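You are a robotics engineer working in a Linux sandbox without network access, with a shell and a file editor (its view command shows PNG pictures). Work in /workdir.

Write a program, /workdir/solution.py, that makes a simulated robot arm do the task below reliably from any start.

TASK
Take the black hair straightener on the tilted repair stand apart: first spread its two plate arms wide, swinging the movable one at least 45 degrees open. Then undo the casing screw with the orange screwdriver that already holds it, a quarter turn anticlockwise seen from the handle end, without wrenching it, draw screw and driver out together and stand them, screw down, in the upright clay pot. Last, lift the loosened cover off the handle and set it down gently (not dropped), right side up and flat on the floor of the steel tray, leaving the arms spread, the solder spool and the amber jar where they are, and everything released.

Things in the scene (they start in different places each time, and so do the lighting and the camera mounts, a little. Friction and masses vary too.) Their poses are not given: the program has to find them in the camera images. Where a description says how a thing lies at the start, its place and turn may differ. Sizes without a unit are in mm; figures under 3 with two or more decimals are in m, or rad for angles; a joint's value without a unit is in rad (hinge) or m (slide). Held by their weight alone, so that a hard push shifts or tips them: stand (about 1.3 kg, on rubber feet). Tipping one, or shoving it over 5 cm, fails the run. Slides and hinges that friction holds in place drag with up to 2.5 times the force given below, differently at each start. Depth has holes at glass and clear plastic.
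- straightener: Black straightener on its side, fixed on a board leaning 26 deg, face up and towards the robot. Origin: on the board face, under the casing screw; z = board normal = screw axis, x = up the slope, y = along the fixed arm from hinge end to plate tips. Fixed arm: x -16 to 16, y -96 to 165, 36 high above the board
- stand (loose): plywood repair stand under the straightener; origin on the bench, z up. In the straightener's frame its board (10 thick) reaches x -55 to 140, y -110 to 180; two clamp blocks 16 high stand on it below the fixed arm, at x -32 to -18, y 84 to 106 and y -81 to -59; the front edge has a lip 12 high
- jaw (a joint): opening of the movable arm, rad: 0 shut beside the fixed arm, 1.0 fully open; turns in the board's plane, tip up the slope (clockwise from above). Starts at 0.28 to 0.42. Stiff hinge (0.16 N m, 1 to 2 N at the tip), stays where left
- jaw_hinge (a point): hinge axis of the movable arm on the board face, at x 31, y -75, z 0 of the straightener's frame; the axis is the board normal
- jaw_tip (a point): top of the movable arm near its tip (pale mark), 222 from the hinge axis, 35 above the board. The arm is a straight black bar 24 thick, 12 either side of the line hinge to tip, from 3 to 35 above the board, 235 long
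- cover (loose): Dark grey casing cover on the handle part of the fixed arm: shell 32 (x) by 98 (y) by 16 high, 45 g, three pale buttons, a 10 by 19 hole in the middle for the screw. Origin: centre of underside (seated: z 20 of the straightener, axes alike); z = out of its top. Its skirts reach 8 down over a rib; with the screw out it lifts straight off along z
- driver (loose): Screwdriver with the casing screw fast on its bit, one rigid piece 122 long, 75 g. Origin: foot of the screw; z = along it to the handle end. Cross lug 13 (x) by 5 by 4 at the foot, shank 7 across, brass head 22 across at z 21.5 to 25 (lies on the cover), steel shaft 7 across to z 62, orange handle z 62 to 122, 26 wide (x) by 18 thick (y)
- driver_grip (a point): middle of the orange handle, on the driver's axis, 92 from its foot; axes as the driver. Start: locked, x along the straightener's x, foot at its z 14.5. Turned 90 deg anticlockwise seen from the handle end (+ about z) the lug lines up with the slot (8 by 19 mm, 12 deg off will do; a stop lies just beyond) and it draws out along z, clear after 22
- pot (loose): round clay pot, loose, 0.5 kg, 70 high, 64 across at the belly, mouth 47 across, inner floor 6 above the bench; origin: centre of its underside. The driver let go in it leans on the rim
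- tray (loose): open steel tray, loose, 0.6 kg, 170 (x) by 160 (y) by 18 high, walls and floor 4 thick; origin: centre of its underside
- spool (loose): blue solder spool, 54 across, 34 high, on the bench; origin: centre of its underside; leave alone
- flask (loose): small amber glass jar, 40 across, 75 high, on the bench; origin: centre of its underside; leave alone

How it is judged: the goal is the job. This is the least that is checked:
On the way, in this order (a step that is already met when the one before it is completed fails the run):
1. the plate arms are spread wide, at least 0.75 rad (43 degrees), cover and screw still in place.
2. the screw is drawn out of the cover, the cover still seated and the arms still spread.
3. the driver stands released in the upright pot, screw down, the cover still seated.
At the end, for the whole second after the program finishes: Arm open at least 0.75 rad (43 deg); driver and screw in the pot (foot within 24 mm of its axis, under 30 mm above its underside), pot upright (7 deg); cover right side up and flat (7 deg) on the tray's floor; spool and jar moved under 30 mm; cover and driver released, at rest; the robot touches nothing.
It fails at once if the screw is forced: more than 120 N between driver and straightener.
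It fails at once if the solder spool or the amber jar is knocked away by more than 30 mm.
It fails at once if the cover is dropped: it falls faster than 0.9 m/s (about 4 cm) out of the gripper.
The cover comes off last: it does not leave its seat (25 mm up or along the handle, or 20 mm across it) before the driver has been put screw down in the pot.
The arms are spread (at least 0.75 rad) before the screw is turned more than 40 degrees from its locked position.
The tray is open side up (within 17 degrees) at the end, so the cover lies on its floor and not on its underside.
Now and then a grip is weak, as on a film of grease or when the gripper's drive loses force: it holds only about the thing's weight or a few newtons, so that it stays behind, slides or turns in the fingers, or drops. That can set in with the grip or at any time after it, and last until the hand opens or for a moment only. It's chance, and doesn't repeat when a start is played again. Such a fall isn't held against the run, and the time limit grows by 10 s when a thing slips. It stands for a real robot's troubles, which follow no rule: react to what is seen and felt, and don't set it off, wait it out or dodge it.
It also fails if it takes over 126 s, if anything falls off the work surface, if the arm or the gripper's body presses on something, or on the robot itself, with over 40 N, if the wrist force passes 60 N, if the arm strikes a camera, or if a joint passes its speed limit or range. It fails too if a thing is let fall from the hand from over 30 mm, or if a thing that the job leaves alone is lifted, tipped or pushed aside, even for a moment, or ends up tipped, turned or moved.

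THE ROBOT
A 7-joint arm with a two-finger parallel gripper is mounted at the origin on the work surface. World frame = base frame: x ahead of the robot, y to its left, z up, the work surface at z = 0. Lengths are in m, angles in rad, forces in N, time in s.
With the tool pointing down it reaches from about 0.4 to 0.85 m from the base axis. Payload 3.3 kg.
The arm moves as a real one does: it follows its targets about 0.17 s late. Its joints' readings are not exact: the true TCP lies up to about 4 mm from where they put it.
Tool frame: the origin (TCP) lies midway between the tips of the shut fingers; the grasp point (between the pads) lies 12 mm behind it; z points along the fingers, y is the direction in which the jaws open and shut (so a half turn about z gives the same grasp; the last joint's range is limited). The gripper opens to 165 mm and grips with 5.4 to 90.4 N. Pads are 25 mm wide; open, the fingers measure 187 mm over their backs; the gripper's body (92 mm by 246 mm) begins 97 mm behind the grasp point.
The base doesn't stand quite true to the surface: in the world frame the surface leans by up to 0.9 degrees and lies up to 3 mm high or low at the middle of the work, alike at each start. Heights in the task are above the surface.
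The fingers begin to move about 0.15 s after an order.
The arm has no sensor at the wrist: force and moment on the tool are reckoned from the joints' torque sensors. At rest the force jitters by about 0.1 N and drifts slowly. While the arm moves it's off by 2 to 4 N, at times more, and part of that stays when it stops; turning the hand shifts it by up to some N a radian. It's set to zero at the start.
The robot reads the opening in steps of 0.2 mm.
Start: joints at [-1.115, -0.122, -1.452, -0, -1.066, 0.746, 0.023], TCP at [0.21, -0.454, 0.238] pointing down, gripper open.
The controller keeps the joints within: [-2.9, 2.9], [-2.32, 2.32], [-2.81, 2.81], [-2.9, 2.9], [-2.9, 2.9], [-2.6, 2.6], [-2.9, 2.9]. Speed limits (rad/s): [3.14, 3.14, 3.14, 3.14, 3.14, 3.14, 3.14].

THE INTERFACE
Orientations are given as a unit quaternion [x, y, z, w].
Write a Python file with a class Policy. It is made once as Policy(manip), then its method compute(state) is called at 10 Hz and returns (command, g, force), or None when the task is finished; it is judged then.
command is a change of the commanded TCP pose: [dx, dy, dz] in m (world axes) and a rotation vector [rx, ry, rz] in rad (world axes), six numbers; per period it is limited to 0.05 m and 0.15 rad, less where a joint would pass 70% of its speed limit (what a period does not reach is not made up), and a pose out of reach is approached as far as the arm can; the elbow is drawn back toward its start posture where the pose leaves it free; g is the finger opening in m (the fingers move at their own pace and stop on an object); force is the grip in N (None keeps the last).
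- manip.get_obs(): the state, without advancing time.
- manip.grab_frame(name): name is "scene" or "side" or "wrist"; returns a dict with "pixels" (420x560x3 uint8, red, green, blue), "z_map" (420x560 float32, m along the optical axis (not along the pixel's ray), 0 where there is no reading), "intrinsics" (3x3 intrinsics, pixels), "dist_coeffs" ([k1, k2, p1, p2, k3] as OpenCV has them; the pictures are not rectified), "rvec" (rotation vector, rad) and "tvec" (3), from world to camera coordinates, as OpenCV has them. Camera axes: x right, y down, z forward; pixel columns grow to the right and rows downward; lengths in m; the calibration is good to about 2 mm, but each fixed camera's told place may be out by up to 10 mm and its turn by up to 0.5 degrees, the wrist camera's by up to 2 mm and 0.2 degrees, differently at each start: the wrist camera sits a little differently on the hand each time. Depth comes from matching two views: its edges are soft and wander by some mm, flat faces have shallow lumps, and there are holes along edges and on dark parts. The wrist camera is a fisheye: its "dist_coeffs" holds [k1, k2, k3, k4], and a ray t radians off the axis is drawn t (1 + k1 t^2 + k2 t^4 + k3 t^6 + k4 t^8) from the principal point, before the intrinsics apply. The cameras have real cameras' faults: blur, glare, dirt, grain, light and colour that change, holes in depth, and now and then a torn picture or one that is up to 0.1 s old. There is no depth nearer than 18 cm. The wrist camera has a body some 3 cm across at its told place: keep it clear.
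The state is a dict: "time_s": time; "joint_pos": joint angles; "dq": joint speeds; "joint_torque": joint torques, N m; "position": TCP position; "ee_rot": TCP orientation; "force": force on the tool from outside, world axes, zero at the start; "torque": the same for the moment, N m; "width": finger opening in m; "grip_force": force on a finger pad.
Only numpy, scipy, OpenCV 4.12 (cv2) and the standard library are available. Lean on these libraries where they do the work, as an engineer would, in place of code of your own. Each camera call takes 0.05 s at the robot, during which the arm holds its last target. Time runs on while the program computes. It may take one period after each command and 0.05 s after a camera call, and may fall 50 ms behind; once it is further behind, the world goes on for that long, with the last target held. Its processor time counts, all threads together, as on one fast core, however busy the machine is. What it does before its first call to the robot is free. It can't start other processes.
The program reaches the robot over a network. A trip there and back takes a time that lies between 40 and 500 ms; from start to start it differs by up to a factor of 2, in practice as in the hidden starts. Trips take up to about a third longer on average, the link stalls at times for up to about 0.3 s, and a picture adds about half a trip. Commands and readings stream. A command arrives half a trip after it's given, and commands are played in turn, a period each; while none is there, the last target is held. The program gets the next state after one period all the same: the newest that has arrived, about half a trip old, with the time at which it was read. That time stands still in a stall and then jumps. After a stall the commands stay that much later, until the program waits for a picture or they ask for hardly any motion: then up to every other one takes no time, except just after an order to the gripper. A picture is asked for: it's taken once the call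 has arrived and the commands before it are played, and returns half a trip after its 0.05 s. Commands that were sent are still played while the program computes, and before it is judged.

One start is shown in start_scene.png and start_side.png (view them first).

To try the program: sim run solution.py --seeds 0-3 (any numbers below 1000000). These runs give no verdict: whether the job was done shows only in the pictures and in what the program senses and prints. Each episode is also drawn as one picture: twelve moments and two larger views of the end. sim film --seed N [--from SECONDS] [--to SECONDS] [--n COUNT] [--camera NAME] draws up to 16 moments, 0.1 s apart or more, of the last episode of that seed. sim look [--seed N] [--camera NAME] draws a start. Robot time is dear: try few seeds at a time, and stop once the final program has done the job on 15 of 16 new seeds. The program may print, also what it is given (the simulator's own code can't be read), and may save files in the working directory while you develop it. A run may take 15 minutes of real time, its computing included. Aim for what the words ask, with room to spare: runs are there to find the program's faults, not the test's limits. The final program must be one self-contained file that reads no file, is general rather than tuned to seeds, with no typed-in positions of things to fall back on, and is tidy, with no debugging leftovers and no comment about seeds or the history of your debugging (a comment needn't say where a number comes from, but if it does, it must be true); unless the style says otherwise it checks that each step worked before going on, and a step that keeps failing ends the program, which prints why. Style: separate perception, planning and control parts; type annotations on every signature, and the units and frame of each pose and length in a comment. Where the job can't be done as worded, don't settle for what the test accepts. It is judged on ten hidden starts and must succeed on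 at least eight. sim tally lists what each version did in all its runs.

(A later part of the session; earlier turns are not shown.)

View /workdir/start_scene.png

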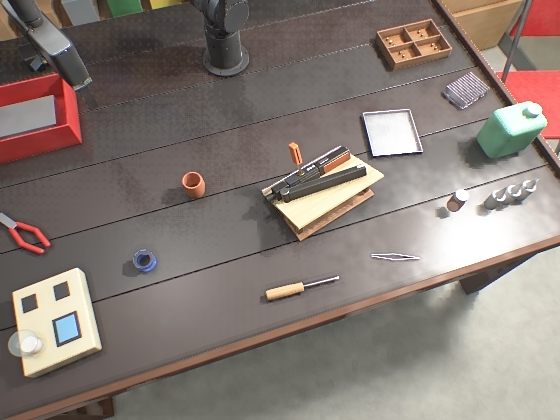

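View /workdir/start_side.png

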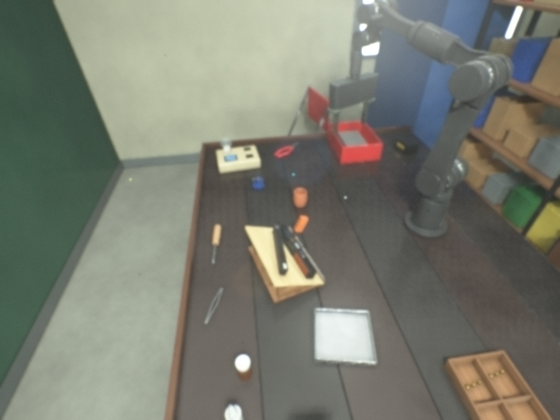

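```bash
cd /workdir/dev; cat > a9.py <<'E'
from u import *
from per import *
Z=np.zeros(3)
for f in glob.glob('old/*'):
    fr,log,P,sh=pickle.load(open(f,'rb'));b=Pose(*P['board'])
    for n,t,x in fr[1:]:
        v=View(x,Z)
        if np.linalg.norm(b.local(v.camera.pos)[:2])<.04 and abs(v.camera.rot[:,0]@b.rot[:,1])>.9:
            bb=measure_board(v,b);h=measure_handle_end(v,bb)
            X,Y=np.meshgrid(np.arange(-.01,.0101,.0004),np.arange(.018,.047,.0004));g=np.dstack([X,Y,0*X+.037]);c=v.colours_at(bb.apply(g))[...,2];w=np.maximum(c-(np.median(c)+c.max())/2,0)
            L=bb.local(v.cloud());a=L[(abs(L[:,2]-.036)<.006)&(abs(L[:,0])<.022)&(L[:,1]>-.045)&(L[:,1]<.055)]
            print(f,round(t),'buttons',(g*w[...,None]).sum((0,1))[:2]/w.sum()*1e3,'depth x',np.percentile(a[:,0],[10,90]).mean().round(4)*1e3,'handle',h and bb.local(h.pos)*1e3)
E
python3 a9.py
```

```text
old/76241.pkl 12 buttons [-0.5801 35.5082] depth x 0.3 handle [ -1.1981   0.2087 135.4197]
old/76241.pkl 25 buttons [-0.2376 33.9545] depth x -0.5 handle [ -1.5055  -0.1821 135.624 ]
old/76241.pkl 48 buttons [-0.3941 34.9262] depth x -0.5 handle None
old/94996.pkl 8 buttons [-0.7966 34.5318] depth x -0.8 handle [ -0.7926   0.4117 136.0259]
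old/94996.pkl 21 buttons [-0.26   35.2104] depth x 0.2 handle [ -0.4115   0.0586 136.12  ]
old/94996.pkl 43 buttons [-0.1311 34.8271] depth x -0.1 handle None
old/29570.pkl 9 buttons [ 1.8535 34.5907] depth x 0.8 handle [  0.7667  -0.2647 136.9   ]
old/29570.pkl 23 buttons [ 1.2059 35.2481] depth x -0.0 handle [  1.0988  -0.9863 137.2356]
old/29570.pkl 45 buttons [ 0.8218 34.2515] depth x -0.9 handle None
old/56056.pkl 12 buttons [-1.1961 34.886 ] depth x -0.4 handle [ -1.5231   0.6331 136.0132]
old/56056.pkl 26 buttons [-0.195  34.9686] depth x -0.3 handle [ -0.7151   0.2016 136.1353]
old/56056.pkl 46 buttons [-1.5691 34.5826] depth x -1.3 handle None
old/21935.pkl 9 buttons [-1.5469 39.9773] depth x -1.3 handle [ -3.3926   1.2271 135.8011]
old/21935.pkl 22 buttons [-0.7835 40.2067] depth x -0.1 handle [ -2.7789  -0.0593 135.9862]
old/21935.pkl 41 buttons [ 6.1104 23.9836] depth x 8.9 handle None
```

```bash
cd /workdir/dev; python3 - <<'E'
def rep(s,a,b,new): 
    i=s.index(a);j=s.index(b) if b else len(s);return s[:i]+new+s[j:]
s=open('part0.py').read()
s=s.replace('''SCREW_HEAD = 0.023                              # m, driver z
COVER_SIZE = np.array([0.032, 0.098, 0.024])    # m, cover frame, skirts included
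''','''COVER_SIZE = np.array([0.032, 0.098, 0.016])    # m, cover frame
RIB_TOP = 0.028                                 # m, board z of the rib under the cover

# Shapes as boxes, each a centre and half sizes (m, in the thing's own frame).
DRIVER_SHAPE = np.array([[(0, 0, 92), (13, 9, 30)], [(0, 0, 31), (3.5, 3.5, 31)],
                         [(0, 0, 23.2), (10, 10, 1.8)], [(0, 0, 2), (6.5, 2.5, 2)]]) / 1000
COVER_SHAPE = np.array([[(0, 0, 4), (16, 49, 4)],
                        [(14.5, 0, -4), (1.5, 49, 4)], [(-14.5, 0, -4), (1.5, 49, 4)]]) / 1000
''')
s=s.replace('Generator, Optional','Generator, Iterator, Optional')
s=rep(s,'class StepFailed',None,'''def bearing(vector: Array) -> float:
    """Direction (rad) of a vector in the x-y plane."""
    return float(np.arctan2(vector[1], vector[0]))


def ground_distance(a: Array, b: Array) -> Array:
    """Distance (m) between points (m), their z left out."""
    return np.linalg.norm((a - b)[..., :2], axis=-1)


def lattice(*axes: Array | Sequence[float]) -> Array:
    """All combinations of the given coordinates, one point a row."""
    return np.stack(np.meshgrid(*axes), axis=-1).reshape(-1, len(axes))


def distance_to(shape: Array, points: Array) -> Array:
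    """Distance (m, negative inside) from a shape to points (m, in its frame)."""
    excess = np.abs(points[:, None] - shape[:, 0]) - shape[:, 1]
    return (np.linalg.norm(np.maximum(excess, 0.0), axis=2) + np.minimum(excess.max(axis=2), 0.0)).min(axis=1)


''')
open('part0.py','w').write(s)

s=open('part1.py').read()
s=rep(s,'def blobs','def redness','''def clusters(points: Array, cell: float, least: int) -> list[Array]:
    """Indices of the groups of at least so many points (m) that join up seen from above, largest first."""
    if len(points) == 0:
        return []
    index = ((points[:, :2] - points[:, :2].min(axis=0)) / cell).astype(int)
    taken = np.zeros(index.max(axis=0) + 1, np.uint8)
    taken[tuple(index.T)] = 1
    labels = cv2.connectedComponents(taken)[1][tuple(index.T)]
    sizes = np.bincount(labels)
    return [np.flatnonzero(labels == label) for label in np.argsort(-sizes) if sizes[label] >= least]


def over_stand(board: Pose, points: Array) -> Array:
    """Which points (m, world) belong to the board or to what is mounted on it."""
    local = board.local(points)
    return np.all((local > [BOARD_X[0] - 0.012, BOARD_Y[0] - 0.012, -0.015])
                  & (local < [0.250, BOARD_Y[1] + 0.012, 0.200]), axis=1)


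''')
s=s.replace('''    height = bench.local(view.points)[..., 2]
    for blob in blobs(view.valid & (height > 0.025), 500):
        points = view.points[blob]
        rots = [turn("z", yaw) @ turn("y", -BOARD_TILT) for yaw in np.radians(np.arange(-80, 81))]
''','''    cloud = view.cloud()
    raised = cloud[bench.local(cloud)[:, 2] > 0.025]
    rots = [turn("z", yaw) @ turn("y", -BOARD_TILT) for yaw in np.radians(np.arange(-80, 81))]
    for group in clusters(raised, 0.012, 500):
        points = raised[group]
''')
s=s.replace('''        low, high = np.percentile(face, [1, 99], axis=0)
        if len(face)''','''        face = face[np.concatenate(clusters(face, 0.008, min(len(face) // 12, 100)) or [[0]])]
        low, high = np.percentile(face, [1, 99], axis=0)
        if len(face)''')
s=rep(s,'def spot_pot','def measure_pot','''def spot_pot(view: View, bench: Pose, board: Pose) -> Optional[Array]:
    """Rough centre of the pot's underside (m, world): the reddest thing of its height and width."""
    cloud = view.cloud()
    raised = (bench.local(cloud)[:, 2] > 0.040) & ~over_stand(board, cloud)
    local, colours = bench.local(cloud[raised]), view.rgb[view.valid][raised]
    found = []
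    for group in clusters(local, 0.007, 30):
        points = local[group]
        top = np.percentile(points[:, 2], 95)
        low, high = np.percentile(points[points[:, 2] > top - 0.020, :2], [4, 96], axis=0)
        red = float(redness(colours[group].mean(axis=0)))
        if abs(top - POT_HEIGHT) < 0.018 and np.all(np.abs(high - low - 0.052) < 0.022) and red > 0.12:
            found.append((red, bench.apply([*(low + high) / 2, 0.0])))
    return max(found, key=lambda f: f[0])[1] if found else None


''')
s=s.replace('''def flat_map''','''def driver_in_pot(view: View, pot: Pose) -> bool:
    """Whether the handle, not the thin screw, sticks out as high as it does with the foot on the pot's floor."""
    local = pot.local(view.cloud())
    above = local[(np.hypot(local[:, 0], local[:, 1]) < 0.060) & (local[:, 2] > POT_HEIGHT + 0.020)]
    if len(above) < 25:
        return False
    top = np.percentile(above[:, 2], 97)
    end = above[above[:, 2] > top - 0.014, :2].astype(np.float32)
    print('in pot', top, cv2.contourArea(cv2.convexHull(end)), end.mean(0))  #DBG
    return (abs(top - POT_FLOOR - DRIVER_LENGTH) < 0.014
            and cv2.contourArea(cv2.convexHull(end)) > 0.4 * HANDLE_SIZE[:2].prod())


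def cover_seated(view: View, board: Pose) -> bool:
    """Whether both halves of the cover lie level with the fixed arm's top."""
    local = board.local(view.cloud())
    strip = local[(np.abs(local[:, 0]) < 0.012) & (local[:, 2] < 0.080)]
    halves = [strip[np.abs(strip[:, 1] - y) < 0.015, 2] for y in (-0.030, 0.030)]
    return all(len(half) > 5 and abs(np.median(half) - ARM_TOP) < 0.003 for half in halves)


def flat_map''')
s+='''class Terrain:
    """Height (m, world z) of the highest known thing over each spot of the bench."""

    CELL = 0.003  # m
    CORNER = np.array([-0.3, -1.05])  # m, world x and y

    def __init__(self, points: Array) -> None:
        """points: what stands on the bench (m, world)."""
        tops = np.zeros((450, 700), np.float32)
        np.maximum.at(tops, self._cells(points), points[:, 2])
        self._widened = {0: tops}

    def _cells(self, points: Array) -> tuple[Array, ...]:
        return tuple(np.clip(((points[:, :2] - self.CORNER) / self.CELL).astype(int), 0, [449, 699]).T)

    def top(self, points: Array, margin: float) -> Array:
        """The greatest height within a margin (m) of each point (m, world)."""
        cells = round(margin / self.CELL)
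        if cells not in self._widened:
            disc = cv2.getStructuringElement(cv2.MORPH_ELLIPSE, (2 * cells + 1,) * 2)
            self._widened[cells] = cv2.dilate(self._widened[0], disc)
        return self._widened[cells][self._cells(points)]


def standing_out(view: View, bench: Pose, reach: float) -> Array:
    """Points (m, world) above the bench, within reach (m) of the bench frame's origin."""
    height = bench.local(view.points)[..., 2]
    raised = view.valid & (height > 0.005) & (ground_distance(view.points, bench.pos) < reach)
    return view.points[raised & (cv2.blur(raised.astype(np.float32), (3, 3)) > 0.3)]


@dataclass(frozen=True)
class Sighting:
    """A loose thing found in a view."""

    pose: Pose       # world
    bench: Pose      # world, the work surface around it
    others: Array    # m, world: points of everything else that stands around it


class ShapeMatcher:
    """Fits a shape to a group of points by comparing the depth it would give with the depth seen."""

    def __init__(self, view: View, shape: Array, group: Array, known: Terrain, bench: Pose) -> None:
        """group: points (m, world); known: what stood on the bench before the thing got there."""
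        self.shape, self.group, self.eye = shape, group, view.camera.pos
        cloud = view.cloud()
        centre = group.mean(axis=0)
        ranges = np.linalg.norm(cloud - self.eye, axis=1)
        rays = (cloud - self.eye) / ranges[:, None]
        near = np.linalg.norm(np.cross(rays, centre - self.eye), axis=1) < 0.10
        self.rays, self.ranges, cloud = rays[near], ranges[near], cloud[near]
        new = (cloud[:, 2] > known.top(cloud, 0.003) + 0.002) & (bench.local(cloud)[:, 2] > 0.004)
        self.worth = np.where(new, 1.0, 0.1)

    def rate(self, pose: Pose) -> tuple[float, int]:
        """Pixels explained less pixels seen through the shape at a pose (world), and pixels it covers."""
        eye, inverse = pose.local(self.eye), 1.0 / (pose.rot.T @ self.rays.T + 1e-12)
        drawn = np.full(len(self.rays), np.inf)
        for centre, half in self.shape:
            middle, spread = (centre - eye)[:, None] * inverse, half[:, None] * np.abs(inverse)
            enter, leave = (middle - spread).max(axis=0), (middle + spread).min(axis=0)
            drawn = np.where(enter < leave, np.minimum(drawn, enter), drawn)
        hit = np.isfinite(drawn)
        beyond = self.ranges[hit] - drawn[hit]
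        match = np.exp(-0.5 * (beyond / 0.0035) ** 2)
        return float(match @ self.worth[hit] - 0.7 * (1.0 - match) @ (beyond > 0)), int(hit.sum())

    def guesses(self) -> Iterator[Pose]:
        """Poses (world) with the shape's length along the group's, either way and with any side up."""
        centre = self.group.mean(axis=0)
        along = np.linalg.svd(self.group - centre, full_matrices=False)[2][0]
        body, half = self.shape[0]
        own = axes_from(np.eye(3)[np.argmax(half)], np.array([1.0, 0.0, 0.0]))
        for way in (1.0, -1.0):
            for roll in np.arange(0.0, 2 * np.pi, np.pi / 4)[int(way < 0)::2]:
                rot = axes_from(way * along, UP + 1e-6) @ turn("z", roll) @ own.T
                yield Pose(rot, centre - 0.007 * UP - rot @ body)

    def snap(self, pose: Pose) -> Pose:
        """The nearest pose (world) that puts the shape's surface on the group's points."""
        pivot = self.shape[0, 0]
        points = pose.local(self.group[::len(self.group) // 250 + 1]) - pivot

        def gaps(p: Array) -> Array:
            return distance_to(self.shape, (points - p[:3]) @ cv2.Rodrigues(p[3:])[0] + pivot)

        p = least_squares(gaps, np.zeros(6), loss="soft_l1", f_scale=0.0015,
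                          x_scale=[0.005] * 3 + [0.2] * 3, max_nfev=15).x
        return (pose @ Pose(cv2.Rodrigues(p[3:])[0], pivot + p[:3])).slid(*-pivot)

    def polish(self, pose: Pose) -> Pose:
        """The best rated pose (world) near the given one."""
        pivot, best = self.shape[0, 0], self.rate(pose)[0]
        for size in (0.006, 0.003, 0.003, 0.0015, 0.0015, 0.0007, 0.0007):  # m
            for step in (size, -size):
                changes = [Pose(np.eye(3), step * axis) for axis in np.eye(3)]
                changes += [Pose(turn(axis, step / 0.035), pivot).slid(*-pivot) for axis in "xyz"]
                for change in changes:
                    score = self.rate(pose @ change)[0]
                    if score > best:
                        pose, best = pose @ change, score
        return pose

    def fit(self) -> tuple[float, Pose]:
        """How well (1 at best) the shape fits, and its pose (world)."""
        poses = sorted(map(self.snap, self.guesses()), key=self.rate)[-4:]
        pose = max(map(self.polish, poses), key=self.rate)
        score, covered = self.rate(pose)
        explained = np.mean(distance_to(self.shape, pose.local(self.group)) < 0.005)
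        return float(score / max(covered, 1) * explained), pose


def find_loose(view: View, around: Array, shape: Array, known: Terrain) -> Optional[Sighting]:
    """The thing of this shape that has newly appeared near a point (m, world)."""
    bench = find_bench(view, around)
    if bench is None:
        return None
    points = standing_out(view, bench, 0.40)
    new = points[(points[:, 2] > known.top(points, 0.006) + 0.002) & (ground_distance(points, around) < 0.30)]
    groups = [new[group] for group in clusters(new, 0.005, 50)]
    groups = [group for group in groups if 0.035 < np.linalg.norm(np.ptp(group, axis=0)) < 0.20]
    fits = [ShapeMatcher(view, shape, group, known, bench).fit() for group in groups[:3]]
    print('loose', [(len(g), round(q, 2), p.pos, p.rot[2]) for g, (q, p) in zip(groups, fits)])  #DBG
    quality, pose = max(fits, key=lambda fit: fit[0], default=(0.0, bench))
    if quality < 0.30:
        return None
    return Sighting(pose, bench, points[distance_to(shape, pose.local(points)) > 0.007])


'''
open('part1.py','w').write(s)

s=open('part2.py').read()
s=s.replace('''JOINT_RANGE = np.array([2.9, 2.32, 2.81, 2.9, 2.9, 2.6, 2.9])    # rad, either way
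''','''JOINT_RANGE = np.array([2.9, 2.32, 2.81, 2.9, 2.9, 2.6, 2.9])    # rad, either way
REST_POSTURE = np.array([0.0, -0.122, -1.452, 0.0, -1.066, 0.746, 0.0])  # rad
''')
s+='''def wrist_spin(tool: Pose) -> float:
    """How far (rad) the camera is turned from facing away from the base, were the tool pointing down."""
    level = Rotation.align_vectors(-UP, tool.rot[:, 2])[0].apply(-tool.rot[:, 0])
    return bearing(turn("z", -bearing(tool.pos)) @ level)


def pointing_down(point: Array, spin: float) -> Pose:
    """Tool at a point (m, world) with the given wrist spin (rad)."""
    return facing(Pose(np.eye(3), point), bearing(point) + spin)


def route(start: Pose, end: Pose, height: float) -> list[Pose]:
    """Waypoints up to a world z (m), across and down, the wrist turning the way its range allows."""
    first, last = (at_height(pose, max(height, pose.pos[2])) for pose in (start, end))
    spins = wrist_spin(start), wrist_spin(end)
    if abs(spins[1] - spins[0]) < 2.2:
        return [first, last, end]
    return [first, pointing_down((first.pos + last.pos) / 2, sum(spins) / 2), last, end]


def within_reach(tool: Pose) -> bool:
    """Whether the arm can take a tool pose (world) with room in its joints and its wrist clear of its base."""
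    joints = REST_POSTURE + [bearing(tool.pos), 0, 0, 0, 0, 0, -wrist_spin(tool)]
    for _ in range(30):
        frames = [Pose(np.eye(3), np.zeros(3))]
        for axis, link, angle in zip(JOINT_AXES, LINKS, joints):
            frames.append(Pose(frames[-1].rot @ cv2.Rodrigues(axis * angle)[0], frames[-1].pos).slid(*link))
        error = np.concatenate([tool.pos - frames[-1].pos, rotation_between(frames[-1].rot, tool.rot)])
        if np.linalg.norm(error) < 0.001:
            clear = min(np.hypot(*frame.pos[:2]) for frame in frames[4:]) > 0.22
            return bool(clear and joints[2] < -0.35 and np.all(np.abs(joints) < JOINT_RANGE - 0.3))
        axes = np.array([frame.rot @ axis for frame, axis in zip(frames, JOINT_AXES)])
        levers = frames[-1].pos - np.array([frame.pos for frame in frames[:-1]])
        jacobian = np.hstack([np.cross(axes, levers), axes]).T
        change = jacobian.T @ np.linalg.solve(jacobian @ jacobian.T + 1e-3 * np.eye(6), error)
        joints = joints + change * min(1.0, 0.3 / np.abs(change).max())
    return False


@dataclass(frozen=True)
class Hold:
    """A way to hold a thing."""

    tool: Pose    # in the thing's frame
    width: float  # m between the pads


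@dataclass(frozen=True)
class Transfer:
    """Picking a thing up and putting it down again with the same hold."""

    pick: Pose    # tool, world
    place: Pose   # tool, world
    width: float  # m between the pads
    slack: float  # m: how much wider than that the fingers open


def cover_holds() -> list[Hold]:
    """Across the cover square to a face, and by its ends at a slant, which lets it be rolled a quarter turn."""
    half_x, _, half_z = COVER_SIZE / 2
    corner = PAD_HALF_WIDTH * np.sqrt(0.5) + 0.0025  # m: keeps a slanted pad off the surface
    x, y, z = np.eye(3)
    holds = []
    for way in (1.0, -1.0):
        holds.append(Hold(Pose(axes_from(way * z, y), way * (half_z - 0.004) * z), COVER_SIZE[0]))
        holds.append(Hold(Pose(axes_from(way * z, x), way * (half_z - 0.004) * z), COVER_SIZE[1]))
        holds.append(Hold(Pose(axes_from(way * x, y), np.zeros(3)), COVER_SIZE[2]))
        holds.append(Hold(Pose(axes_from(way * x, z), np.zeros(3)), COVER_SIZE[1]))
        for side in (1.0, -1.0):
            tip = side * 0.003 * x + way * (half_z - corner) * z
            holds.append(Hold(Pose(axes_from(side * x + way * z, x), tip), COVER_SIZE[1]))
    return holds


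def driver_holds() -> list[Hold]:
    """By either pair of the handle's faces, square to it or slanted towards the screw."""
    holds = []
    for quarter in range(4):
        handle = Pose(turn("z", quarter * np.pi / 2), (HANDLE_MIDDLE + 0.002) * UP)
        depth, width = np.roll(HANDLE_SIZE[:2], quarter)
        for slant in np.radians([0, 30, 40, 50, 70]):
            past_axis = depth / 2 - 0.002 - PAD_HALF_WIDTH * np.sin(slant)
            holds.append(Hold(handle.slid(x=past_axis).turned("y", np.pi / 2 + slant), float(width)))
    return holds


def hand_fits(tool: Pose, width: float, slack: float, terrain: Terrain) -> bool:
    """Whether the hand, open by width and slack (m), can come in along its axis to a pose (world)."""
    inner, outer = width / 2 + 0.002, (width + slack) / 2 + 0.012
    fingers = lattice(np.linspace(-PAD_HALF_WIDTH, PAD_HALF_WIDTH, 5), np.linspace(inner, outer, 5),
                      -np.geomspace(0.001, 0.110, 10))
    fingers[:, :2] += np.sign(fingers[:, :2]) * 0.10 * -fingers[:, 2:]  # they thicken towards the body
    fingers = tool.apply(np.vstack([fingers, fingers * [1, -1, 1]]))
    tops = terrain.top(fingers, 0.003)
    if np.any((fingers[:, 2] < tops - 0.003) & (tops > 0.012)):
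        return False
    body = lattice(np.linspace(-0.046, 0.046, 5), np.linspace(-0.123, 0.123, 11), [-0.109, -0.150, -0.200])
    body = tool.apply(np.vstack([body, CAMERA_ON_TOOL + [-0.020, 0.0, 0.020]]))
    return bool(np.all(body[:, 2] > terrain.top(body, 0.021) + 0.012))


def plan_transfer(thing: Pose, holds: list[Hold], goals: list[Pose], terrain: Terrain) -> Optional[Transfer]:
    """The easiest way to take a thing to any of the goals (all world); None if there is none."""

    def effort(tool: Pose) -> float:
        tilt = np.arccos(np.clip(-tool.rot[2, 2], -1.0, 1.0))
        if tilt > np.radians(62) or abs(tool.rot[2, 1]) > 0.6:
            return np.inf
        outward = tool.rot[:2, 2] @ unit(tool.pos[:2])
        return tilt ** 2 - 0.3 * outward + 0.05 * wrist_spin(tool) ** 2

    options = []
    for hold in holds:
        for tool in (hold.tool, hold.tool.turned("z", np.pi)):
            pick = thing @ tool
            base = effort(pick)
            slacks = [s for s in (0.020, 0.010) if base < np.inf and hand_fits(pick, hold.width, s, terrain)]
            if not slacks or not within_reach(pick):
                continue
            for goal in goals:
                place = goal @ tool
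                way = 0.25 * np.linalg.norm(rotation_between(pick.rot, place.rot)) + np.linalg.norm(place.pos - pick.pos)
                options.append((base + effort(place) + way + 3 * hold.width, Transfer(pick, place, hold.width, slacks[0])))
    for cost, transfer in sorted(options, key=lambda option: option[0]):
        if (cost < np.inf and hand_fits(transfer.place, transfer.width, transfer.slack, terrain)
                and within_reach(transfer.place)):
            return transfer
    return None


def any_yaw(place: Pose, rot: Array) -> list[Pose]:
    """Poses (world) at the place with an orientation (in its frame) turned every way about its z."""
    return [place.turned("z", yaw) @ Pose(rot, np.zeros(3)) for yaw in np.radians(np.arange(0, 360, 30))]


def free_spots(bench: Pose, near: Array, terrain: Terrain) -> list[Pose]:
    """Frames (world) on the bare bench with room around them, the nearest to a point (m, world) first."""
    polar = lattice(np.arange(0.42, 0.69, 0.065), np.arange(-1.0, 1.01, 0.125))
    points = np.column_stack([polar[:, 0] * np.cos(polar[:, 1]), polar[:, 0] * np.sin(polar[:, 1]), 0 * polar[:, 0]])
    points = points[terrain.top(points, 0.075) < 0.012]
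    points = points[np.argsort(ground_distance(points, near))[:8]]
    return [bench.slid(*bench.local(point)[:2]) for point in points]


def plan_driver(seen: Sighting, pot: Pose, terrain: Terrain) -> Optional[Transfer]:
    """Into the pot; failing that, to a free spot from which that can be done."""
    lying = axes_from(np.array([1.0, 0.0, 0.0]), np.array([0.0, 1.0, 0.0]))
    aside = [Pose(turn("z", bearing(spot.pos) + np.pi) @ lying, spot.apply([0, 0, 0.011])).slid(z=-DRIVER_LENGTH / 2)
             for spot in free_spots(seen.bench, seen.pose.pos, terrain)]
    aside = [goal.turned("z", quarter * np.pi / 2) for goal in aside for quarter in range(4)]
    return (plan_transfer(seen.pose, driver_holds(), any_yaw(pot.slid(z=POT_FLOOR), np.eye(3)), terrain)
            or plan_transfer(seen.pose, driver_holds(), aside, terrain))


def plan_cover(seen: Sighting, tray: Pose, terrain: Terrain) -> Optional[Transfer]:
    """Right side up into the tray; failing that, somewhere free and as nearly right side up as can be."""
    spots = [tray, *free_spots(seen.bench, seen.pose.pos, terrain)]
    for places, rolls in (([tray], [0.0]), (spots, [0.0]), (spots, [np.pi / 2, -np.pi / 2]), (spots, [np.pi])):
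        rots = [turn("y", roll) for roll in rolls]
        goals = [goal for place in places for rot in rots
                 for goal in any_yaw(place.slid(z=np.abs(rot[2]) @ COVER_SIZE / 2), rot)]
        transfer = plan_transfer(seen.pose, cover_holds(), goals, terrain)
        if transfer is not None:
            return transfer
    return None


def lies_in_tray(cover: Pose, tray: Pose) -> bool:
    """Whether the cover is right side up and flat on the tray's floor (both world)."""
    inside = tray.inverse() @ cover
    return bool(np.abs(inside.pos[:2]).max() < 0.068 and abs(inside.pos[2] - COVER_SIZE[2] / 2) < 0.004
                and abs(inside.rot[2, 1]) < 0.08 and inside.rot[2, 2] > 0.97)


'''
open('part2.py','w').write(s)
E
cat > part3.py <<'E'
# ======================================================================================
# Control
# ======================================================================================

PERIOD = 0.1  # s
ATTEMPTS = 5


class Setback(Exception):
    """An attempt went wrong in a way that a fresh look and another attempt may mend."""


class StepFailed(Exception):
    """A step of the job did not work, retries included."""


class Arm:
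    """Motion and grip primitives, and the cameras."""

    def __init__(self, manip: Any) -> None:
        self.manip = manip
        self.state: dict[str, Any] = manip.get_obs()
        self.target = self.pose                    # where the tool is meant to be, world
        self.opening = float(self.state["width"])  # m, commanded
        self.grip = 20.0                           # N, commanded
        self.held_width: Optional[float] = None    # m, while something is held
        self.camera_shift = np.zeros(3)            # m, tool frame: true less told place of the wrist camera

    @property
    def pose(self) -> Pose:
        """Measured tool pose, world."""
        return Pose(Rotation.from_quat(self.state["ee_rot"]).as_matrix(), np.array(self.state["position"]))

    @property
    def force(self) -> Array:
        """Force on the tool (N, world axes); only changes in it mean much."""
        return np.array(self.state["force"])

    def picture(self, camera: str) -> View:
        shift = self.target.rot @ self.camera_shift if camera == "wrist" else np.zeros(3)
        return View(self.manip.grab_frame(camera), shift)

    def on_target(self, tolerance: float) -> bool:
        """Whether the tool is turned as it should be and within a tolerance (m) of its place."""
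        return bool(np.linalg.norm(self.pose.pos - self.target.pos) < tolerance
                    and np.linalg.norm(rotation_between(self.pose.rot, self.target.rot)) < 0.012)

    def pressed(self, limit: float, direction: Optional[Array] = None) -> Callable[[], bool]:
        """A test for the force growing from now on by a limit (N), in any or in one direction (world)."""
        start = self.force
        if direction is None:
            return lambda: bool(np.linalg.norm(self.force - start) > limit)
        return lambda: bool((self.force - start) @ direction > limit)

    def holds_firmly(self) -> bool:
        """Whether the grip has its force and the thing has not prised the fingers apart."""
        return (self.held_width is not None and self.state["width"] < self.held_width + 0.0012
                and self.state["grip_force"] > 0.3 * self.grip)

    def step(self, goal: Pose, axial: bool = False) -> Steps[None]:
        """Command a tool pose (world) for one period; if axial, also steer the TCP back onto its z axis."""
        change = np.concatenate([goal.pos - self.target.pos, rotation_between(self.target.rot, goal.rot)])
        if axial:
            change[:3] -= 0.08 * goal.rot[:, :2] @ np.clip(goal.local(self.pose.pos)[:2], -0.002, 0.002)
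        self.target = goal
        yield change, self.opening, self.grip
        if self.held_width is not None and self.state["width"] < 0.6 * self.held_width:
            self.held_width = None
            raise Setback("it slipped out of the fingers")

    def wait(self, duration: float, axial: bool = False) -> Steps[None]:
        for _ in range(round(duration / PERIOD)):
            yield from self.step(self.target, axial)

    def move(self, *waypoints: Pose, speed: float = 0.30, rate: float = 1.2, axial: bool = False,
             stop: Optional[Callable[[], bool]] = None) -> Steps[bool]:
        """Pass through tool poses (world) at a speed (m/s) and turn rate (rad/s).

        Returns False, with the target where the tool was, if stop() came true on the way.
        """
        poses = [self.target, *waypoints]
        turns = [rotation_between(a.rot, b.rot) for a, b in zip(poses, waypoints)]
        spans = [max(np.linalg.norm(b.pos - a.pos) / speed, np.linalg.norm(t) / rate, 1e-3)
                 for a, b, t in zip(poses, waypoints, turns)]
        knots = np.concatenate([[0.0], np.cumsum(spans)])
        pace = np.convolve(np.ones(int(np.ceil(knots[-1] / PERIOD))), np.ones(4 if speed > 0.1 else 2))
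        for progress in np.interp(np.cumsum(pace) / pace.sum() * knots[-1], knots, np.arange(len(poses))):
            leg = min(int(progress), len(turns) - 1)
            start, share = poses[leg], progress - leg
            yield from self.step(Pose(Rotation.from_rotvec(share * turns[leg]).as_matrix() @ start.rot,
                                      start.pos + share * (poses[leg + 1].pos - start.pos)), axial)
            if stop is not None and stop():
                yield from self.step(self.pose)
                return False
        return True

    def settle(self, axial: bool = False, stop: Optional[Callable[[], bool]] = None) -> Steps[bool]:
        """Wait until the commands have been played and the arm is still; stop is as for move()."""
        began = self.state["time_s"]
        for _ in range(25):
            yield from self.step(self.target, axial)
            if stop is not None and stop():
                yield from self.step(self.pose)
                return False
            waited = self.state["time_s"] - began
            if np.abs(self.state["dq"]).max() < 0.025 and waited > (0.3 if self.on_target(0.003) else 1.2):
                break
        return True

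    def feel(self, *waypoints: Pose, speed: float, stop: Callable[[], bool], rate: float = 1.2,
             axial: bool = False) -> Steps[bool]:
        """Move and come to rest, watching stop() throughout; returns whether the way was free."""
        free = ((yield from self.move(*waypoints, speed=speed, rate=rate, axial=axial, stop=stop))
                and (yield from self.settle(axial, stop)))
        if not free:
            yield from self.wait(0.5)
            yield from self.settle()
        return free

    def reach(self, *waypoints: Pose, speed: float = 0.30) -> Steps[None]:
        """Move through free space, come to rest, and make up what the arm fell short."""
        if not (yield from self.feel(*waypoints, speed=speed, stop=self.pressed(30.0))):
            raise Setback("the hand ran into something")
        for _ in range(3):
            if self.on_target(0.0025):
                return
            self.target = self.pose
            yield from self.move(waypoints[-1], speed=0.1, rate=0.6)
            yield from self.settle()
        if np.linalg.norm(self.pose.pos - self.target.pos) > 0.006:
            self.target = self.pose
            raise Setback("the arm did not get to where it was sent")

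    def set_fingers(self, opening: float, grip: float) -> Steps[float]:
        """Order an opening (m) and a grip (N); returns the opening (m) at which the fingers stop."""
        self.opening, self.grip = opening, grip
        began, first = self.state["time_s"], self.state["width"]
        for _ in range(25):
            before = self.state
            yield from self.step(self.target)
            now, width = self.state["time_s"], self.state["width"]
            still = now - before["time_s"] > 0.05 and abs(width - before["width"]) < 0.0005
            if abs(width - opening) < 0.001 or (still and (abs(width - first) > 0.003 or now - began > 1.3)):
                break
        return float(self.state["width"])

    def grasp(self, width: float, grip: float) -> Steps[None]:
        """Close with a grip (N) on something of a width (m); takes hold anew if the grip feels weak."""
        opening = self.opening
        for _ in range(3):
            self.held_width = yield from self.set_fingers(0.0, 10.0)
            self.grip = grip
            yield from self.wait(0.5)
            self.held_width = closed = float(self.state["width"])
            fits = abs(closed - width) < 0.004
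            if fits and self.state["grip_force"] > 7.0:
                return
            print('regrip', closed, self.state["grip_force"])  #DBG
            yield from self.release(opening)
            if not fits:
                raise Setback(f"the fingers closed to {closed * 1000:.0f} mm, not {width * 1000:.0f} mm")
        raise Setback("the grip stays weak")

    def release(self, opening: float) -> Steps[None]:
        """Open the fingers (m)."""
        self.held_width = None
        yield from self.set_fingers(opening, self.grip)


class Job:
    """The steps of the job, each checked and, if need be, repeated."""

    def __init__(self, arm: Arm) -> None:
        self.arm = arm
        self.home = arm.pose                  # world: here the arm hides nothing from the fixed cameras
        self.board: Pose                      # world
        self.pot: Pose                        # world, centre of its underside
        self.tray: Pose                       # world, centre of its floor
        self.view: View                       # the latest wrist view
        self.jaw: Optional[float] = None      # rad, as last seen
        self.scenery: dict[str, Array] = {}   # m, world: what stands around the stand, the pot and the tray
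        self.left_at: Optional[Array] = None  # m, world: where the part being moved last left the hand

    def run(self) -> Steps[None]:
        try:
            yield from self.retry("finding the things", self.survey)
            yield from self.retry("calibrating the wrist camera", self.calibrate_camera)
            yield from self.retry("spreading the arms", self.spread_arms)
            yield from self.retry("moving the screw to the pot", self.move_driver)
            yield from self.retry("moving the cover to the tray", self.move_cover)
            print("Done: the arms are spread, the screw is in the pot and the cover in the tray.")
        except StepFailed as failure:
            print(f"Stopped: {failure}")

    def retry(self, name: str, attempt: Callable[[], Steps[None]]) -> Steps[None]:
        self.left_at, reason = None, ""
        for count in range(ATTEMPTS):
            try:
                if count > 0:
                    yield from self.back_off()
                return (yield from attempt())
            except Setback as setback:
                reason = str(setback)
                print(f"Setback at {self.arm.state['time_s']:.1f} s, {name}: {reason}")
        raise StepFailed(f"{name} kept failing: {reason}")

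    def back_off(self) -> Steps[None]:
        """Get the hand empty and clear of everything."""
        arm = self.arm
        if arm.held_width is not None:
            yield from self.put_aside()
        if arm.target.pos[2] < TRAVEL_HEIGHT - 0.04:
            clear = arm.target.slid(z=-0.050)
            yield from arm.move(clear, at_height(clear, max(clear.pos[2], LOOK_HEIGHT)), speed=0.2)

    def put_aside(self) -> Steps[None]:
        """Lower whatever is held onto a free part of the bench and let go."""
        arm = self.arm
        spots = free_spots(self.pot, arm.target.pos, self.terrain(ARM_TOP))
        if not spots:
            raise StepFailed("there is no room to put the part down")
        down = pointing_down(spots[0].pos, wrist_spin(arm.target))
        yield from arm.reach(*route(arm.target, down.raised(DRIVER_LENGTH + 0.01), TRAVEL_HEIGHT))
        arm.grip = 10.0
        yield from arm.feel(down.raised(0.004), speed=0.02, stop=arm.pressed(4.0, UP))
        yield from arm.release(arm.state["width"] + 0.04)
        self.left_at = down.pos

    # ---- looking ----

    def observe(self, what: str, measure: Callable[[View], Optional[T]]) -> Steps[T]:
        """Measure something in a wrist picture; on failure shift the hand a little and look again."""
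        for shift in (0.005, -0.010, 0.005):  # m
            self.view = self.arm.picture("wrist")
            result = measure(self.view)
            if result is not None:
                yield from self.arm.wait(PERIOD)
                return result
            yield from self.arm.reach(self.arm.target.slid(y=shift))
        raise Setback(f"the {what} is not to be seen")

    def remember(self, name: str, around: Array) -> None:
        """Note what the latest view shows standing around a point (m, world), the driver on the stand apart."""
        bench = find_bench(self.view, around)
        if bench is not None:
            points = standing_out(self.view, bench, 0.45)
            ceiling = ARM_TOP + 0.008 if name == "stand" else 0.004  # m, board z
            mounted = over_stand(self.board, points) & (self.board.local(points)[:, 2] > ceiling)
            self.scenery[name] = points[~mounted]

    def terrain(self, seat_top: float, *more: Array) -> Terrain:
        """The scenery, with the cover's seat filled up to a board z (m), and more points (m, world)."""
        points = np.vstack(list(self.scenery.values()))
        half = COVER_SIZE[:2] / 2
        local = self.board.local(points)
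        on_seat = np.all(np.abs(local[:, :2]) < half + [0.005, 0.001], axis=1) & (local[:, 2] > 0.020)
        seat = lattice(np.linspace(-0.012, 0.012, 11), np.linspace(-half[1], half[1], 41), [seat_top])
        return Terrain(np.vstack([points[~on_seat], self.board.apply(seat), *more]))

    def look_over(self, point: Array, height: float = LOOK_HEIGHT) -> Steps[None]:
        """Bring the wrist camera above a point (m, world), the TCP at a world z (m)."""
        yield from self.arm.reach(*route(self.arm.target, overhead_viewpoint(point, height), height), speed=0.4)

    def look_at_stand(self) -> Steps[None]:
        goal = viewpoint(self.board, 0.0, OVER_STAND)
        yield from self.arm.reach(*route(self.arm.target, goal, LOOK_HEIGHT))
        old = self.board  #DBG
        self.board = yield from self.observe("stand", lambda view: measure_board(view, self.board))
        print('board moved', old.local(self.board.pos), rotation_between(old.rot, self.board.rot))  #DBG

    def search(self, name: str, shape: Array, seat_top: float) -> Steps[Sighting]:
        """Find a loose part, first where it left the hand, and look at it from close enough to grasp it."""
        known = self.terrain(seat_top)
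        outward = unit(self.left_at * [1, 1, 0])
        places = [self.left_at - 0.04 * outward, self.left_at - 0.15 * outward,
                  self.board.apply([-0.100, 0.030, 0.0]), self.pot.pos, self.tray.pos, self.left_at + 0.12 * outward]
        for place in places:
            yield from self.look_over(place)
            self.view = self.arm.picture("wrist")
            seen = find_loose(self.view, place, shape, known)
            if seen is not None:
                better = better_vantage(seen.pose, shape, self.view.camera.pos)
                if better is None:
                    return seen
                yield from self.look_over(better)
                return (yield from self.observe(name, lambda view: find_loose(view, seen.pose.pos, shape, known)))
        raise Setback(f"the {name} is nowhere to be seen")

    # ---- the steps ----

    def spot_things(self) -> tuple[Pose, Array, Array]:
        """Rough board frame, pot centre and tray centre (m, world) from the fixed cameras."""
        board = pot = tray = None
        for camera in ("scene", "scene", "side", "scene", "side"):
            view = self.arm.picture(camera)
            bench = find_bench(view)
            if bench is None:
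                continue
            board = board or spot_board(view, bench)
            tray = tray or find_tray(view, bench.slid(x=REACH[1] / 2), 0.75)
            if pot is None and board is not None:
                pot = spot_pot(view, bench, board)
            if pot is not None and tray is not None:
                return board, pot, tray.pos
        raise Setback("the fixed cameras do not show the stand, the pot and the tray")

    def survey(self) -> Steps[None]:
        arm = self.arm
        if arm.target is not self.home:
            yield from arm.reach(*route(arm.target, self.home, TRAVEL_HEIGHT))
        self.board, pot, tray = self.spot_things()
        arm.opening = 0.0
        for point in sorted([pot, tray], key=lambda p: ground_distance(p, self.home.pos)):
            yield from self.look_over(point, TRAVEL_HEIGHT)
            if point is pot:
                self.pot = yield from self.observe("pot", lambda view: measure_pot(view, pot))
            else:
                self.tray = yield from self.observe("tray", lambda view: measure_tray(view, tray))
            self.remember("pot" if point is pot else "tray", point)
        print(pot, self.pot.pos, tray, self.tray.pos)  #DBG

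    def calibrate_camera(self) -> Steps[None]:
        """Find how the camera sits across the hand, from the handle seen with the hand turned two ways."""
        arm = self.arm
        yield from self.look_at_stand()
        self.jaw = measure_jaw(self.view, self.board)
        first = measure_handle_end(self.view, self.board)
        if first is None:
            raise Setback("the driver is not to be seen")
        rot = arm.target.rot
        yield from arm.reach(viewpoint(self.board, np.pi / 2, OVER_STAND))
        second = yield from self.observe("driver", lambda view: measure_handle_end(view, self.board))
        shift = np.linalg.lstsq((arm.target.rot - rot)[:, :2], first.pos - second.pos, rcond=None)[0]
        print('shift', shift)  #DBG
        if np.linalg.norm(shift) > 0.005:
            raise Setback("two views of the driver disagree")
        arm.camera_shift[:2] = shift
        self.board = Pose(self.board.rot, self.board.pos + rot @ arm.camera_shift)
        self.pot = Pose(self.pot.rot, self.pot.pos + overhead_viewpoint(self.pot.pos, TRAVEL_HEIGHT).rot @ arm.camera_shift)

    def read_jaw(self) -> Steps[float]:
        """Look at the stand and return the opening of the movable arm (rad)."""
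        yield from self.look_at_stand()
        return (measure_jaw(self.view, self.board)
                or (yield from self.observe("movable arm", lambda view: measure_jaw(view, self.board))))

    def spread_arms(self) -> Steps[None]:
        """Put the shut fingers between the arms and push the movable one round its hinge."""
        arm = self.arm
        arm.opening = 0.0
        opening, self.jaw = self.jaw or (yield from self.read_jaw()), None
        board, depth = self.board, 0.016  # m, board z of the fingertips
        if opening < JAW_ENOUGH:
            yield from arm.move(pusher(board, opening, 0.012, OVER_STAND))
            yield from arm.reach(pusher(board, opening, 0.012, JAW_TOP + 0.012))
            if not (yield from arm.feel(pusher(board, opening, 0.012, depth), speed=0.05, stop=arm.pressed(10.0))):
                raise Setback("the fingers do not fit between the arms")
            arc = [pusher(board, angle, 0.0, depth) for angle in np.linspace(opening, JAW_GOAL, 10)]
            yield from arm.feel(*arc, speed=0.05, stop=arm.pressed(12.0))
            yield from arm.move(arm.target.slid(y=0.008, z=-0.005), arm.target.slid(y=0.010, z=depth - OVER_STAND))
            opening = yield from self.read_jaw()
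        print('jaw', opening)  #DBG
        if opening < JAW_ENOUGH:
            raise Setback(f"the arms are only {np.degrees(opening):.0f} degrees apart")
        self.remember("stand", self.board.pos)

    def move_driver(self) -> Steps[None]:
        for _ in range(ATTEMPTS):
            end = None
            if self.left_at is None:
                end = measure_handle_end(self.view, self.board)
                self.left_at = self.board.pos
            if end is None and ground_distance(self.left_at, self.board.pos) < 0.11:
                yield from self.look_at_stand()
                end = measure_handle_end(self.view, self.board)
            if end is not None:
                yield from self.tracking(self.unscrew(end))
                continue
            if ground_distance(self.left_at, self.pot.pos) < 0.10:
                yield from self.look_over(self.pot.pos)
                self.pot = yield from self.observe("upright pot", lambda view: measure_pot(view, self.pot.pos))
                if driver_in_pot(self.view, self.pot) or driver_in_pot(self.arm.picture("wrist"), self.pot):
                    return self.remember("filled pot", self.pot.pos)
            seen = yield from self.search("driver", DRIVER_SHAPE, ARM_TOP)
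            yield from self.shift(seen, plan_driver(seen, self.pot, self.terrain(ARM_TOP, seen.others)))
        raise Setback("the driver does not end up in the pot")

    def move_cover(self) -> Steps[None]:
        for _ in range(ATTEMPTS):
            if self.left_at is None or ground_distance(self.left_at, self.board.pos) < 0.05:
                yield from self.look_at_stand()
                self.left_at = self.board.pos
                print('jaw', measure_jaw(self.view, self.board))  #DBG
                if cover_seated(self.view, self.board):
                    self.remember("stand", self.board.pos)
                    yield from self.tracking(self.lift_cover())
                    continue
            seen = yield from self.search("cover", COVER_SHAPE, RIB_TOP)
            if lies_in_tray(seen.pose, self.tray):
                return
            yield from self.shift(seen, plan_cover(seen, self.tray, self.terrain(RIB_TOP, seen.others)))
        raise Setback("the cover does not end up flat in the tray")

    # ---- handling the parts ----

    def tracking(self, action: Steps[None]) -> Steps[None]:
        """Run an action and note where the hand was when it ended, well or badly."""
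        try:
            yield from action
        finally:
            self.left_at = self.arm.pose.pos

    def approach(self, grip: Pose, distance: float, opening: float) -> Steps[None]:
        """From a distance (m) back along the tool's axis, go to a grip pose (world) with an opening (m)."""
        arm = self.arm
        arm.opening = opening
        yield from arm.reach(grip.slid(z=-distance))
        if not (yield from arm.feel(grip, speed=0.05, axial=True, stop=arm.pressed(9.0))):
            if np.linalg.norm(arm.target.pos - grip.pos) > 0.005:
                raise Setback("something is in the fingers' way")
            yield from arm.move(arm.target.raised(0.0025), speed=0.02)

    def unscrew(self, end: Pose) -> Steps[None]:
        """Turn the screw free, draw it out and stand it in the pot; end: the handle's end (world)."""
        arm = self.arm
        grip, unlocked = screw_grips(self.board, end)
        print('end', self.board.local(end.pos), rotation_between(self.board.rot, end.rot))  #DBG
        arm.opening = 0.050
        yield from arm.move(Pose(arm.target.rot, self.board.apply([-0.030, 0.0, OVER_STAND])))
        yield from self.approach(grip, 0.055, arm.opening)
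        unloaded = arm.force
        yield from arm.grasp(HANDLE_SIZE[1], 40.0)
        try:
            if not (yield from arm.feel(unlocked, speed=0.05, rate=0.55, axial=True, stop=arm.pressed(22.0))):
                raise Setback("the screw resists turning")
            yield from arm.wait(0.5, axial=True)
            yield from self.ease_out(unloaded)
        except Setback:
            yield from arm.release(0.050)
            raise
        yield from arm.move(arm.target.slid(z=-0.035), speed=0.15)
        foot = self.pot.slid(z=POT_FLOOR + SCREW_GRIP)
        place = facing(upright(arm.target.turned("y", np.pi), foot), 0.0)
        yield from self.into_pot(within_wrist_range(place), 0.080)

    def ease_out(self, unloaded: Array) -> Steps[None]:
        """Draw the lug through its slot; unloaded: the force reading (N, world axes) with the hand free.

        A short pull comes first.  If the lug catches, it goes back and is tried further along the slot.
        """
        arm, seat = self.arm, self.arm.target

        def pull() -> float:
            return float((unloaded - arm.force) @ self.board.rot[:, 2])

        for shift in (0.0, 0.003, -0.003):  # m
            if not arm.holds_firmly():
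                raise Setback("the grip gave way")
            start = seat.slid(x=shift)
            if shift:
                yield from arm.feel(start, speed=0.01, axial=True, stop=arm.pressed(15.0))
            yield from arm.move(start.slid(z=-0.007), speed=0.015, axial=True)
            yield from arm.wait(0.4, axial=True)
            yield from arm.settle(axial=True)
            print('pull', pull(), start.local(arm.pose.pos))  #DBG
            if pull() < 6.0 and arm.holds_firmly() and (
                    yield from arm.move(start.slid(z=-0.036), speed=0.02, axial=True, stop=lambda: pull() > 9.0)):
                return
            yield from arm.move(start, speed=0.02, axial=True)
            yield from arm.settle(axial=True)
        raise Setback("the screw does not come out")

    def into_pot(self, place: Pose, opening: float) -> Steps[None]:
        """Stand the driver in the pot and open (m); place: the tool (world) with the foot on the pot's floor."""
        arm = self.arm
        yield from arm.reach(*route(arm.target, place.raised(0.105), TRAVEL_HEIGHT))
        arm.grip = 15.0
        touched = arm.pressed(5.0, UP)
        if (yield from arm.move(place.raised(0.040), speed=0.05, stop=touched)):
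            yield from arm.feel(place.raised(0.003), speed=0.025, stop=touched)
        print('pot', arm.target.pos - place.pos)  #DBG
        if arm.target.pos[2] - place.pos[2] > 0.036:
            raise Setback("the driver meets the pot's rim")
        yield from arm.release(opening)
        yield from arm.move(arm.target.slid(z=-0.055), speed=0.15)

    def lift_cover(self) -> Steps[None]:
        """Lift the cover off its rib and set it down in the tray."""
        arm = self.arm
        tips = 0.0045  # m from the cover's underside up to the fingertips
        grip = facing(self.board.slid(z=ARM_TOP - COVER_SIZE[2] + tips), np.pi / 2)
        place = facing(upright(self.board, self.tray.slid(z=tips)), np.pi / 2)
        if wrist_spin(grip) % (2 * np.pi) + wrist_spin(place) % (2 * np.pi) > np.pi:
            grip, place = grip.turned("z", np.pi), place.turned("z", np.pi)
        arm.opening = 0.055
        yield from arm.move(grip.slid(z=-0.090))
        yield from self.approach(grip, 0.030, arm.opening)
        yield from arm.grasp(COVER_SIZE[0], 25.0)
        if not (yield from arm.move(arm.target.slid(z=-0.018), speed=0.02, axial=True, stop=arm.pressed(10.0))):
            yield from arm.feel(grip, speed=0.02, stop=arm.pressed(20.0))
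            yield from arm.release(0.055)
            raise Setback("the cover sticks")
        yield from arm.move(arm.target.slid(z=-0.040), speed=0.15)
        yield from self.set_down(place, self.carry_height(place, 0.060), 0.060)

    def carry_height(self, place: Pose, radius: float) -> float:
        """World z (m) at which a flat load of a radius (m) clears everything on the way to a place (world)."""
        way = np.linspace(self.arm.target.pos, place.pos, 60)
        return float(self.terrain(ARM_TOP).top(way, radius).max()) + 0.030

    def set_down(self, place: Pose, height: float, opening: float) -> Steps[None]:
        """Carry at a world z (m) to a tool pose (world), lower until the load touches, and open (m)."""
        arm = self.arm
        yield from arm.reach(*route(arm.target, place.raised(0.025), height))
        touched = arm.pressed(3.5, UP)
        if (yield from arm.move(place.raised(0.008), speed=0.02, stop=touched)):
            yield from arm.feel(place.raised(-0.004), speed=0.006, stop=touched)
        else:
            yield from arm.settle()
        print('touch', arm.target.pos - place.pos)  #DBG
        yield from arm.release(opening)
        yield from arm.move(arm.target.raised(0.050), speed=0.15)

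    def shift(self, seen: Sighting, transfer: Optional[Transfer]) -> Steps[None]:
        """Pick up a loose part and put it where the transfer says."""
        self.left_at = seen.pose.pos
        if transfer is None:
            raise Setback("the hand cannot get at it where it lies")
        print('transfer', round(self.arm.state['time_s'], 1), transfer.pick.pos, transfer.pick.rot[:, 2], transfer.place.pos, transfer.place.rot[:, 2], transfer.width, transfer.slack)  #DBG
        arm, opening = self.arm, transfer.width + transfer.slack
        arm.opening = opening
        yield from arm.reach(*route(arm.target, transfer.pick.slid(z=-0.040), LOOK_HEIGHT))
        yield from self.approach(transfer.pick, 0.040, opening)
        yield from arm.grasp(transfer.width, 30.0)
        yield from arm.move(arm.target.raised(0.030), speed=0.06)
        if ground_distance(transfer.place.pos, self.pot.pos) < POT_RIM_RADIUS:
            yield from self.tracking(self.into_pot(transfer.place, 0.060))
        else:
            yield from self.tracking(self.set_down(transfer.place, LOOK_HEIGHT, opening))


class Policy:
    """Runs the job one command at a time."""

    def __init__(self, manip: Any) -> None:
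        cv2.setNumThreads(1)
        self.arm = Arm(manip)
        self.steps = Job(self.arm).run()

    def compute(self, state: dict[str, Any]) -> Optional[Command]:
        self.arm.state = state
        return next(self.steps, None)
E
python3 - <<'E'
s=open('part2.py').read()
s=s.replace('''TRAVEL_HEIGHT = 0.235  # m, world z at which the TCP, or what hangs from it, clears the stand
''','''LOOK_HEIGHT = 0.205    # m, world z at which the empty hand clears the stand
TRAVEL_HEIGHT = 0.235  # m, world z of the TCP at which a hanging driver does
SCREW_GRIP = 0.086     # m, driver z of the TCP while unscrewing
''')
s=s.replace('''    frame = Pose(turn("z", np.arctan2(point[1], point[0])), point * [1, 1, 0])
    return facing(frame.slid(-0.125, 0.0, height).turned("y", 0.15), 0.0)''','''    distance = max(np.hypot(point[0], point[1]) - 0.125, 0.33)  # m from the base axis
    frame = Pose(turn("z", bearing(point)), np.zeros(3))
    return facing(frame.slid(distance, 0.0, height).turned("y", 0.15), 0.0)''')
s=s.replace('''def route(''','''def within_wrist_range(tool: Pose) -> Pose:
    """The downward tool pose (world), turned back about its axis if the last joint would near its limit."""
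    spin = (wrist_spin(tool) + np.pi / 2) % (2 * np.pi) - np.pi / 2
    return tool.turned("z", max(spin - 2.3, 0.0))


def route(''')
s=s.replace('''def upright(''','''def screw_grips(board: Pose, end: Pose) -> tuple[Pose, Pose]:
    """Tool on the handle as it stands, and with the screw unlocked; end: the handle's end (world).

    The driver leans a little down the slope, so the axis of the turn is taken between its end and the hole.
    """
    seen = board.inverse() @ end
    axis = board.slid(float(np.clip(seen.pos[0] / 2, -0.001, 0.001)), seen.pos[1], seen.pos[2] - DRIVER_LENGTH + SCREW_GRIP)
    return facing(axis, bearing(seen.rot[:, 0])), facing(axis, np.pi / 2)


def better_vantage(thing: Pose, shape: Array, camera: Array) -> Optional[Array]:
    """A point (m, world) from above which to look again, or None if the camera's place (m, world) will do.

    A cover on its side must be seen at a slant, to tell its top from its underside.
    """
    if shape is COVER_SHAPE and abs(thing.rot[2, 0]) > 0.9:
        face = unit(thing.rot[:, 2] * [1, 1, 0])
        if abs((camera - thing.pos) @ face) < 0.09 or ground_distance(camera, thing.pos) > 0.24:
            options = [thing.pos + way * 0.14 * face - 0.03 * unit(thing.pos * [1, 1, 0]) for way in (1, -1)]
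            return min(options, key=lambda point: abs(np.hypot(point[0], point[1]) - 0.48))
        return None
    return thing.pos if ground_distance(camera, thing.pos) > 0.16 else None


def upright(''')
open('part2.py','w').write(s)
E
sh mk.sh; cat > b1.py <<'E'
from u import *
from per import *
import time,types
cv2.setNumThreads(1)
Z=np.zeros(3)
for k,i,what in [(94996,-3,'c'),(76241,-3,'c'),(56056,6,'d'),(56056,7,'d'),(56056,-3,'c'),(56056,-2,'c'),(21935,6,'d'),(21935,9,'c')]:
    fr,log,P,sh=pickle.load(open(f'old/{k}.pkl','rb'))
    j=Job(types.SimpleNamespace(pose=None));j.board,j.pot,j.tray=[Pose(*P[n]) for n in('board','pot','tray')]
    b=j.board;j.board=measure_board(View(fr[5][2],Z),b)
    for n,m in (('a',1),('b',2),('stand',5)):
        j.view=View(fr[m][2],Z);j.remember(n,j.board.pos if m==5 else j.view.camera.pos)
    if k==21935: j.scenery['stand']=b.apply(j.board.local(j.scenery['stand']))
    j.board=b
    v=View(fr[i][2],Z);t=time.time();top=RIB_TOP if what=='c' else ARM_TOP
    print(k,i,what);s=find_loose(v,v.camera.pos,COVER_SHAPE if what=='c' else DRIVER_SHAPE,j.terrain(top));t1=time.time()
    if s:
        tr=plan_cover(s,j.tray,j.terrain(top,s.others)) if what=='c' else plan_driver(s,j.pot,j.terrain(top,s.others))
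        print('   ',round(t1-t,2),round(time.time()-t1,2),tr and (tr.pick.pos,tr.pick.rot[:,2],tr.place.pos,tr.place.rot[:,2],tr.width,tr.slack),len(free_spots(s.bench,s.pose.pos,j.terrain(top,s.others))))
for f in glob.glob('old/*'):
    fr=pickle.load(open(f,'rb'))[0];v=View(fr[0][2],Z);be=find_bench(v);b=spot_board(v,be);print(b.pos,spot_pot(v,be,b))
E
python3 b1.py
```

```text
94996 -3 c
loose [(386, 0.65, array([0.4335, 0.0368, 0.0075]), array([-0.0795, -0.0157, -0.9967]))]
    0.33 0.38 (array([0.4332, 0.037 , 0.0035]), array([-0.0563,  0.0583, -0.9967]), array([0.4167, 0.0523, 0.0044]), array([ 0.012 ,  0.01  , -0.9999]), np.float64(0.032), 0.02) 8
76241 -3 c
loose []
56056 6 d
loose [(356, 0.75, array([0.4217, 0.259 , 0.0087]), array([ 0.001 , -1.    ,  0.0022]))]
    0.4 0.13 None 8
56056 7 d
loose [(330, 0.65, array([0.4222, 0.2588, 0.0093]), array([-0.1056, -0.9944, -0.0035]))]
    0.3 0.09 None 8
56056 -3 c
loose [(339, 0.75, array([ 0.5935, -0.1989,  0.0157]), array([-0.9998,  0.0049,  0.0213])), (83, 0.45, array([0.5617, 0.0583, 0.1095]), array([-0.897 ,  0.3772,  0.2306]))]
    0.5 0.11 (array([ 0.5909, -0.2012,  0.0128]), array([ 0.5209,  0.4553, -0.722 ]), array([ 0.5513, -0.3576,  0.0149]), array([ 0.3636, -0.6107, -0.7035]), np.float64(0.098), 0.02) 8
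56056 -2 c
loose [(337, 0.73, array([ 0.5938, -0.1995,  0.0164]), array([-0.9994,  0.0049,  0.0336])), (63, 0.43, array([0.5431, 0.046 , 0.1019]), array([-0.9038,  0.342 ,  0.2571]))]
    0.47 0.1 (array([ 0.5912, -0.2018,  0.0135]), array([ 0.5218,  0.4406, -0.7305]), array([ 0.5513, -0.3576,  0.0149]), array([ 0.3636, -0.6107, -0.7035]), np.float64(0.098), 0.02) 8
21935 6 d
loose [(368, 0.75, array([0.5208, 0.2772, 0.0121]), array([0.0382, 0.9992, 0.0144])), (139, 0.02, array([0.4702, 0.0842, 0.0252]), array([ 0.9942,  0.0922, -0.0545])), (137, 0.4, array([ 0.5197, -0.0078,  0.0736]), array([-0.8671, -0.496 ,  0.0464]))]
    0.83 0.1 (array([0.5705, 0.3569, 0.0145]), array([-0.3592, -0.5205, -0.7747]), array([0.5204, 0.4078, 0.1048]), array([ 0.6702,  0.3885, -0.6324]), 0.026, 0.01) 8
21935 9 c
loose [(197, 0.68, array([0.5271, 0.0631, 0.0791]), array([-0.8283,  0.0009, -0.5603])), (103, 0.19, array([ 0.5639,  0.2738, -0.0013]), array([0.0849, 0.0146, 0.9963]))]
    0.46 0.1 None 8
[ 0.587  -0.0695  0.0629] [ 0.4368 -0.1843  0.0103]
[ 0.6057 -0.1098  0.0453] [ 0.4898 -0.2643 -0.0073]
[ 0.5909 -0.0939  0.0395] [ 0.5253 -0.2952 -0.014 ]
[0.4807 0.093  0.0507] [ 0.4292  0.4265 -0.0003]
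[0.5388 0.0435 0.0531] [0.5219 0.4064 0.0028]
```

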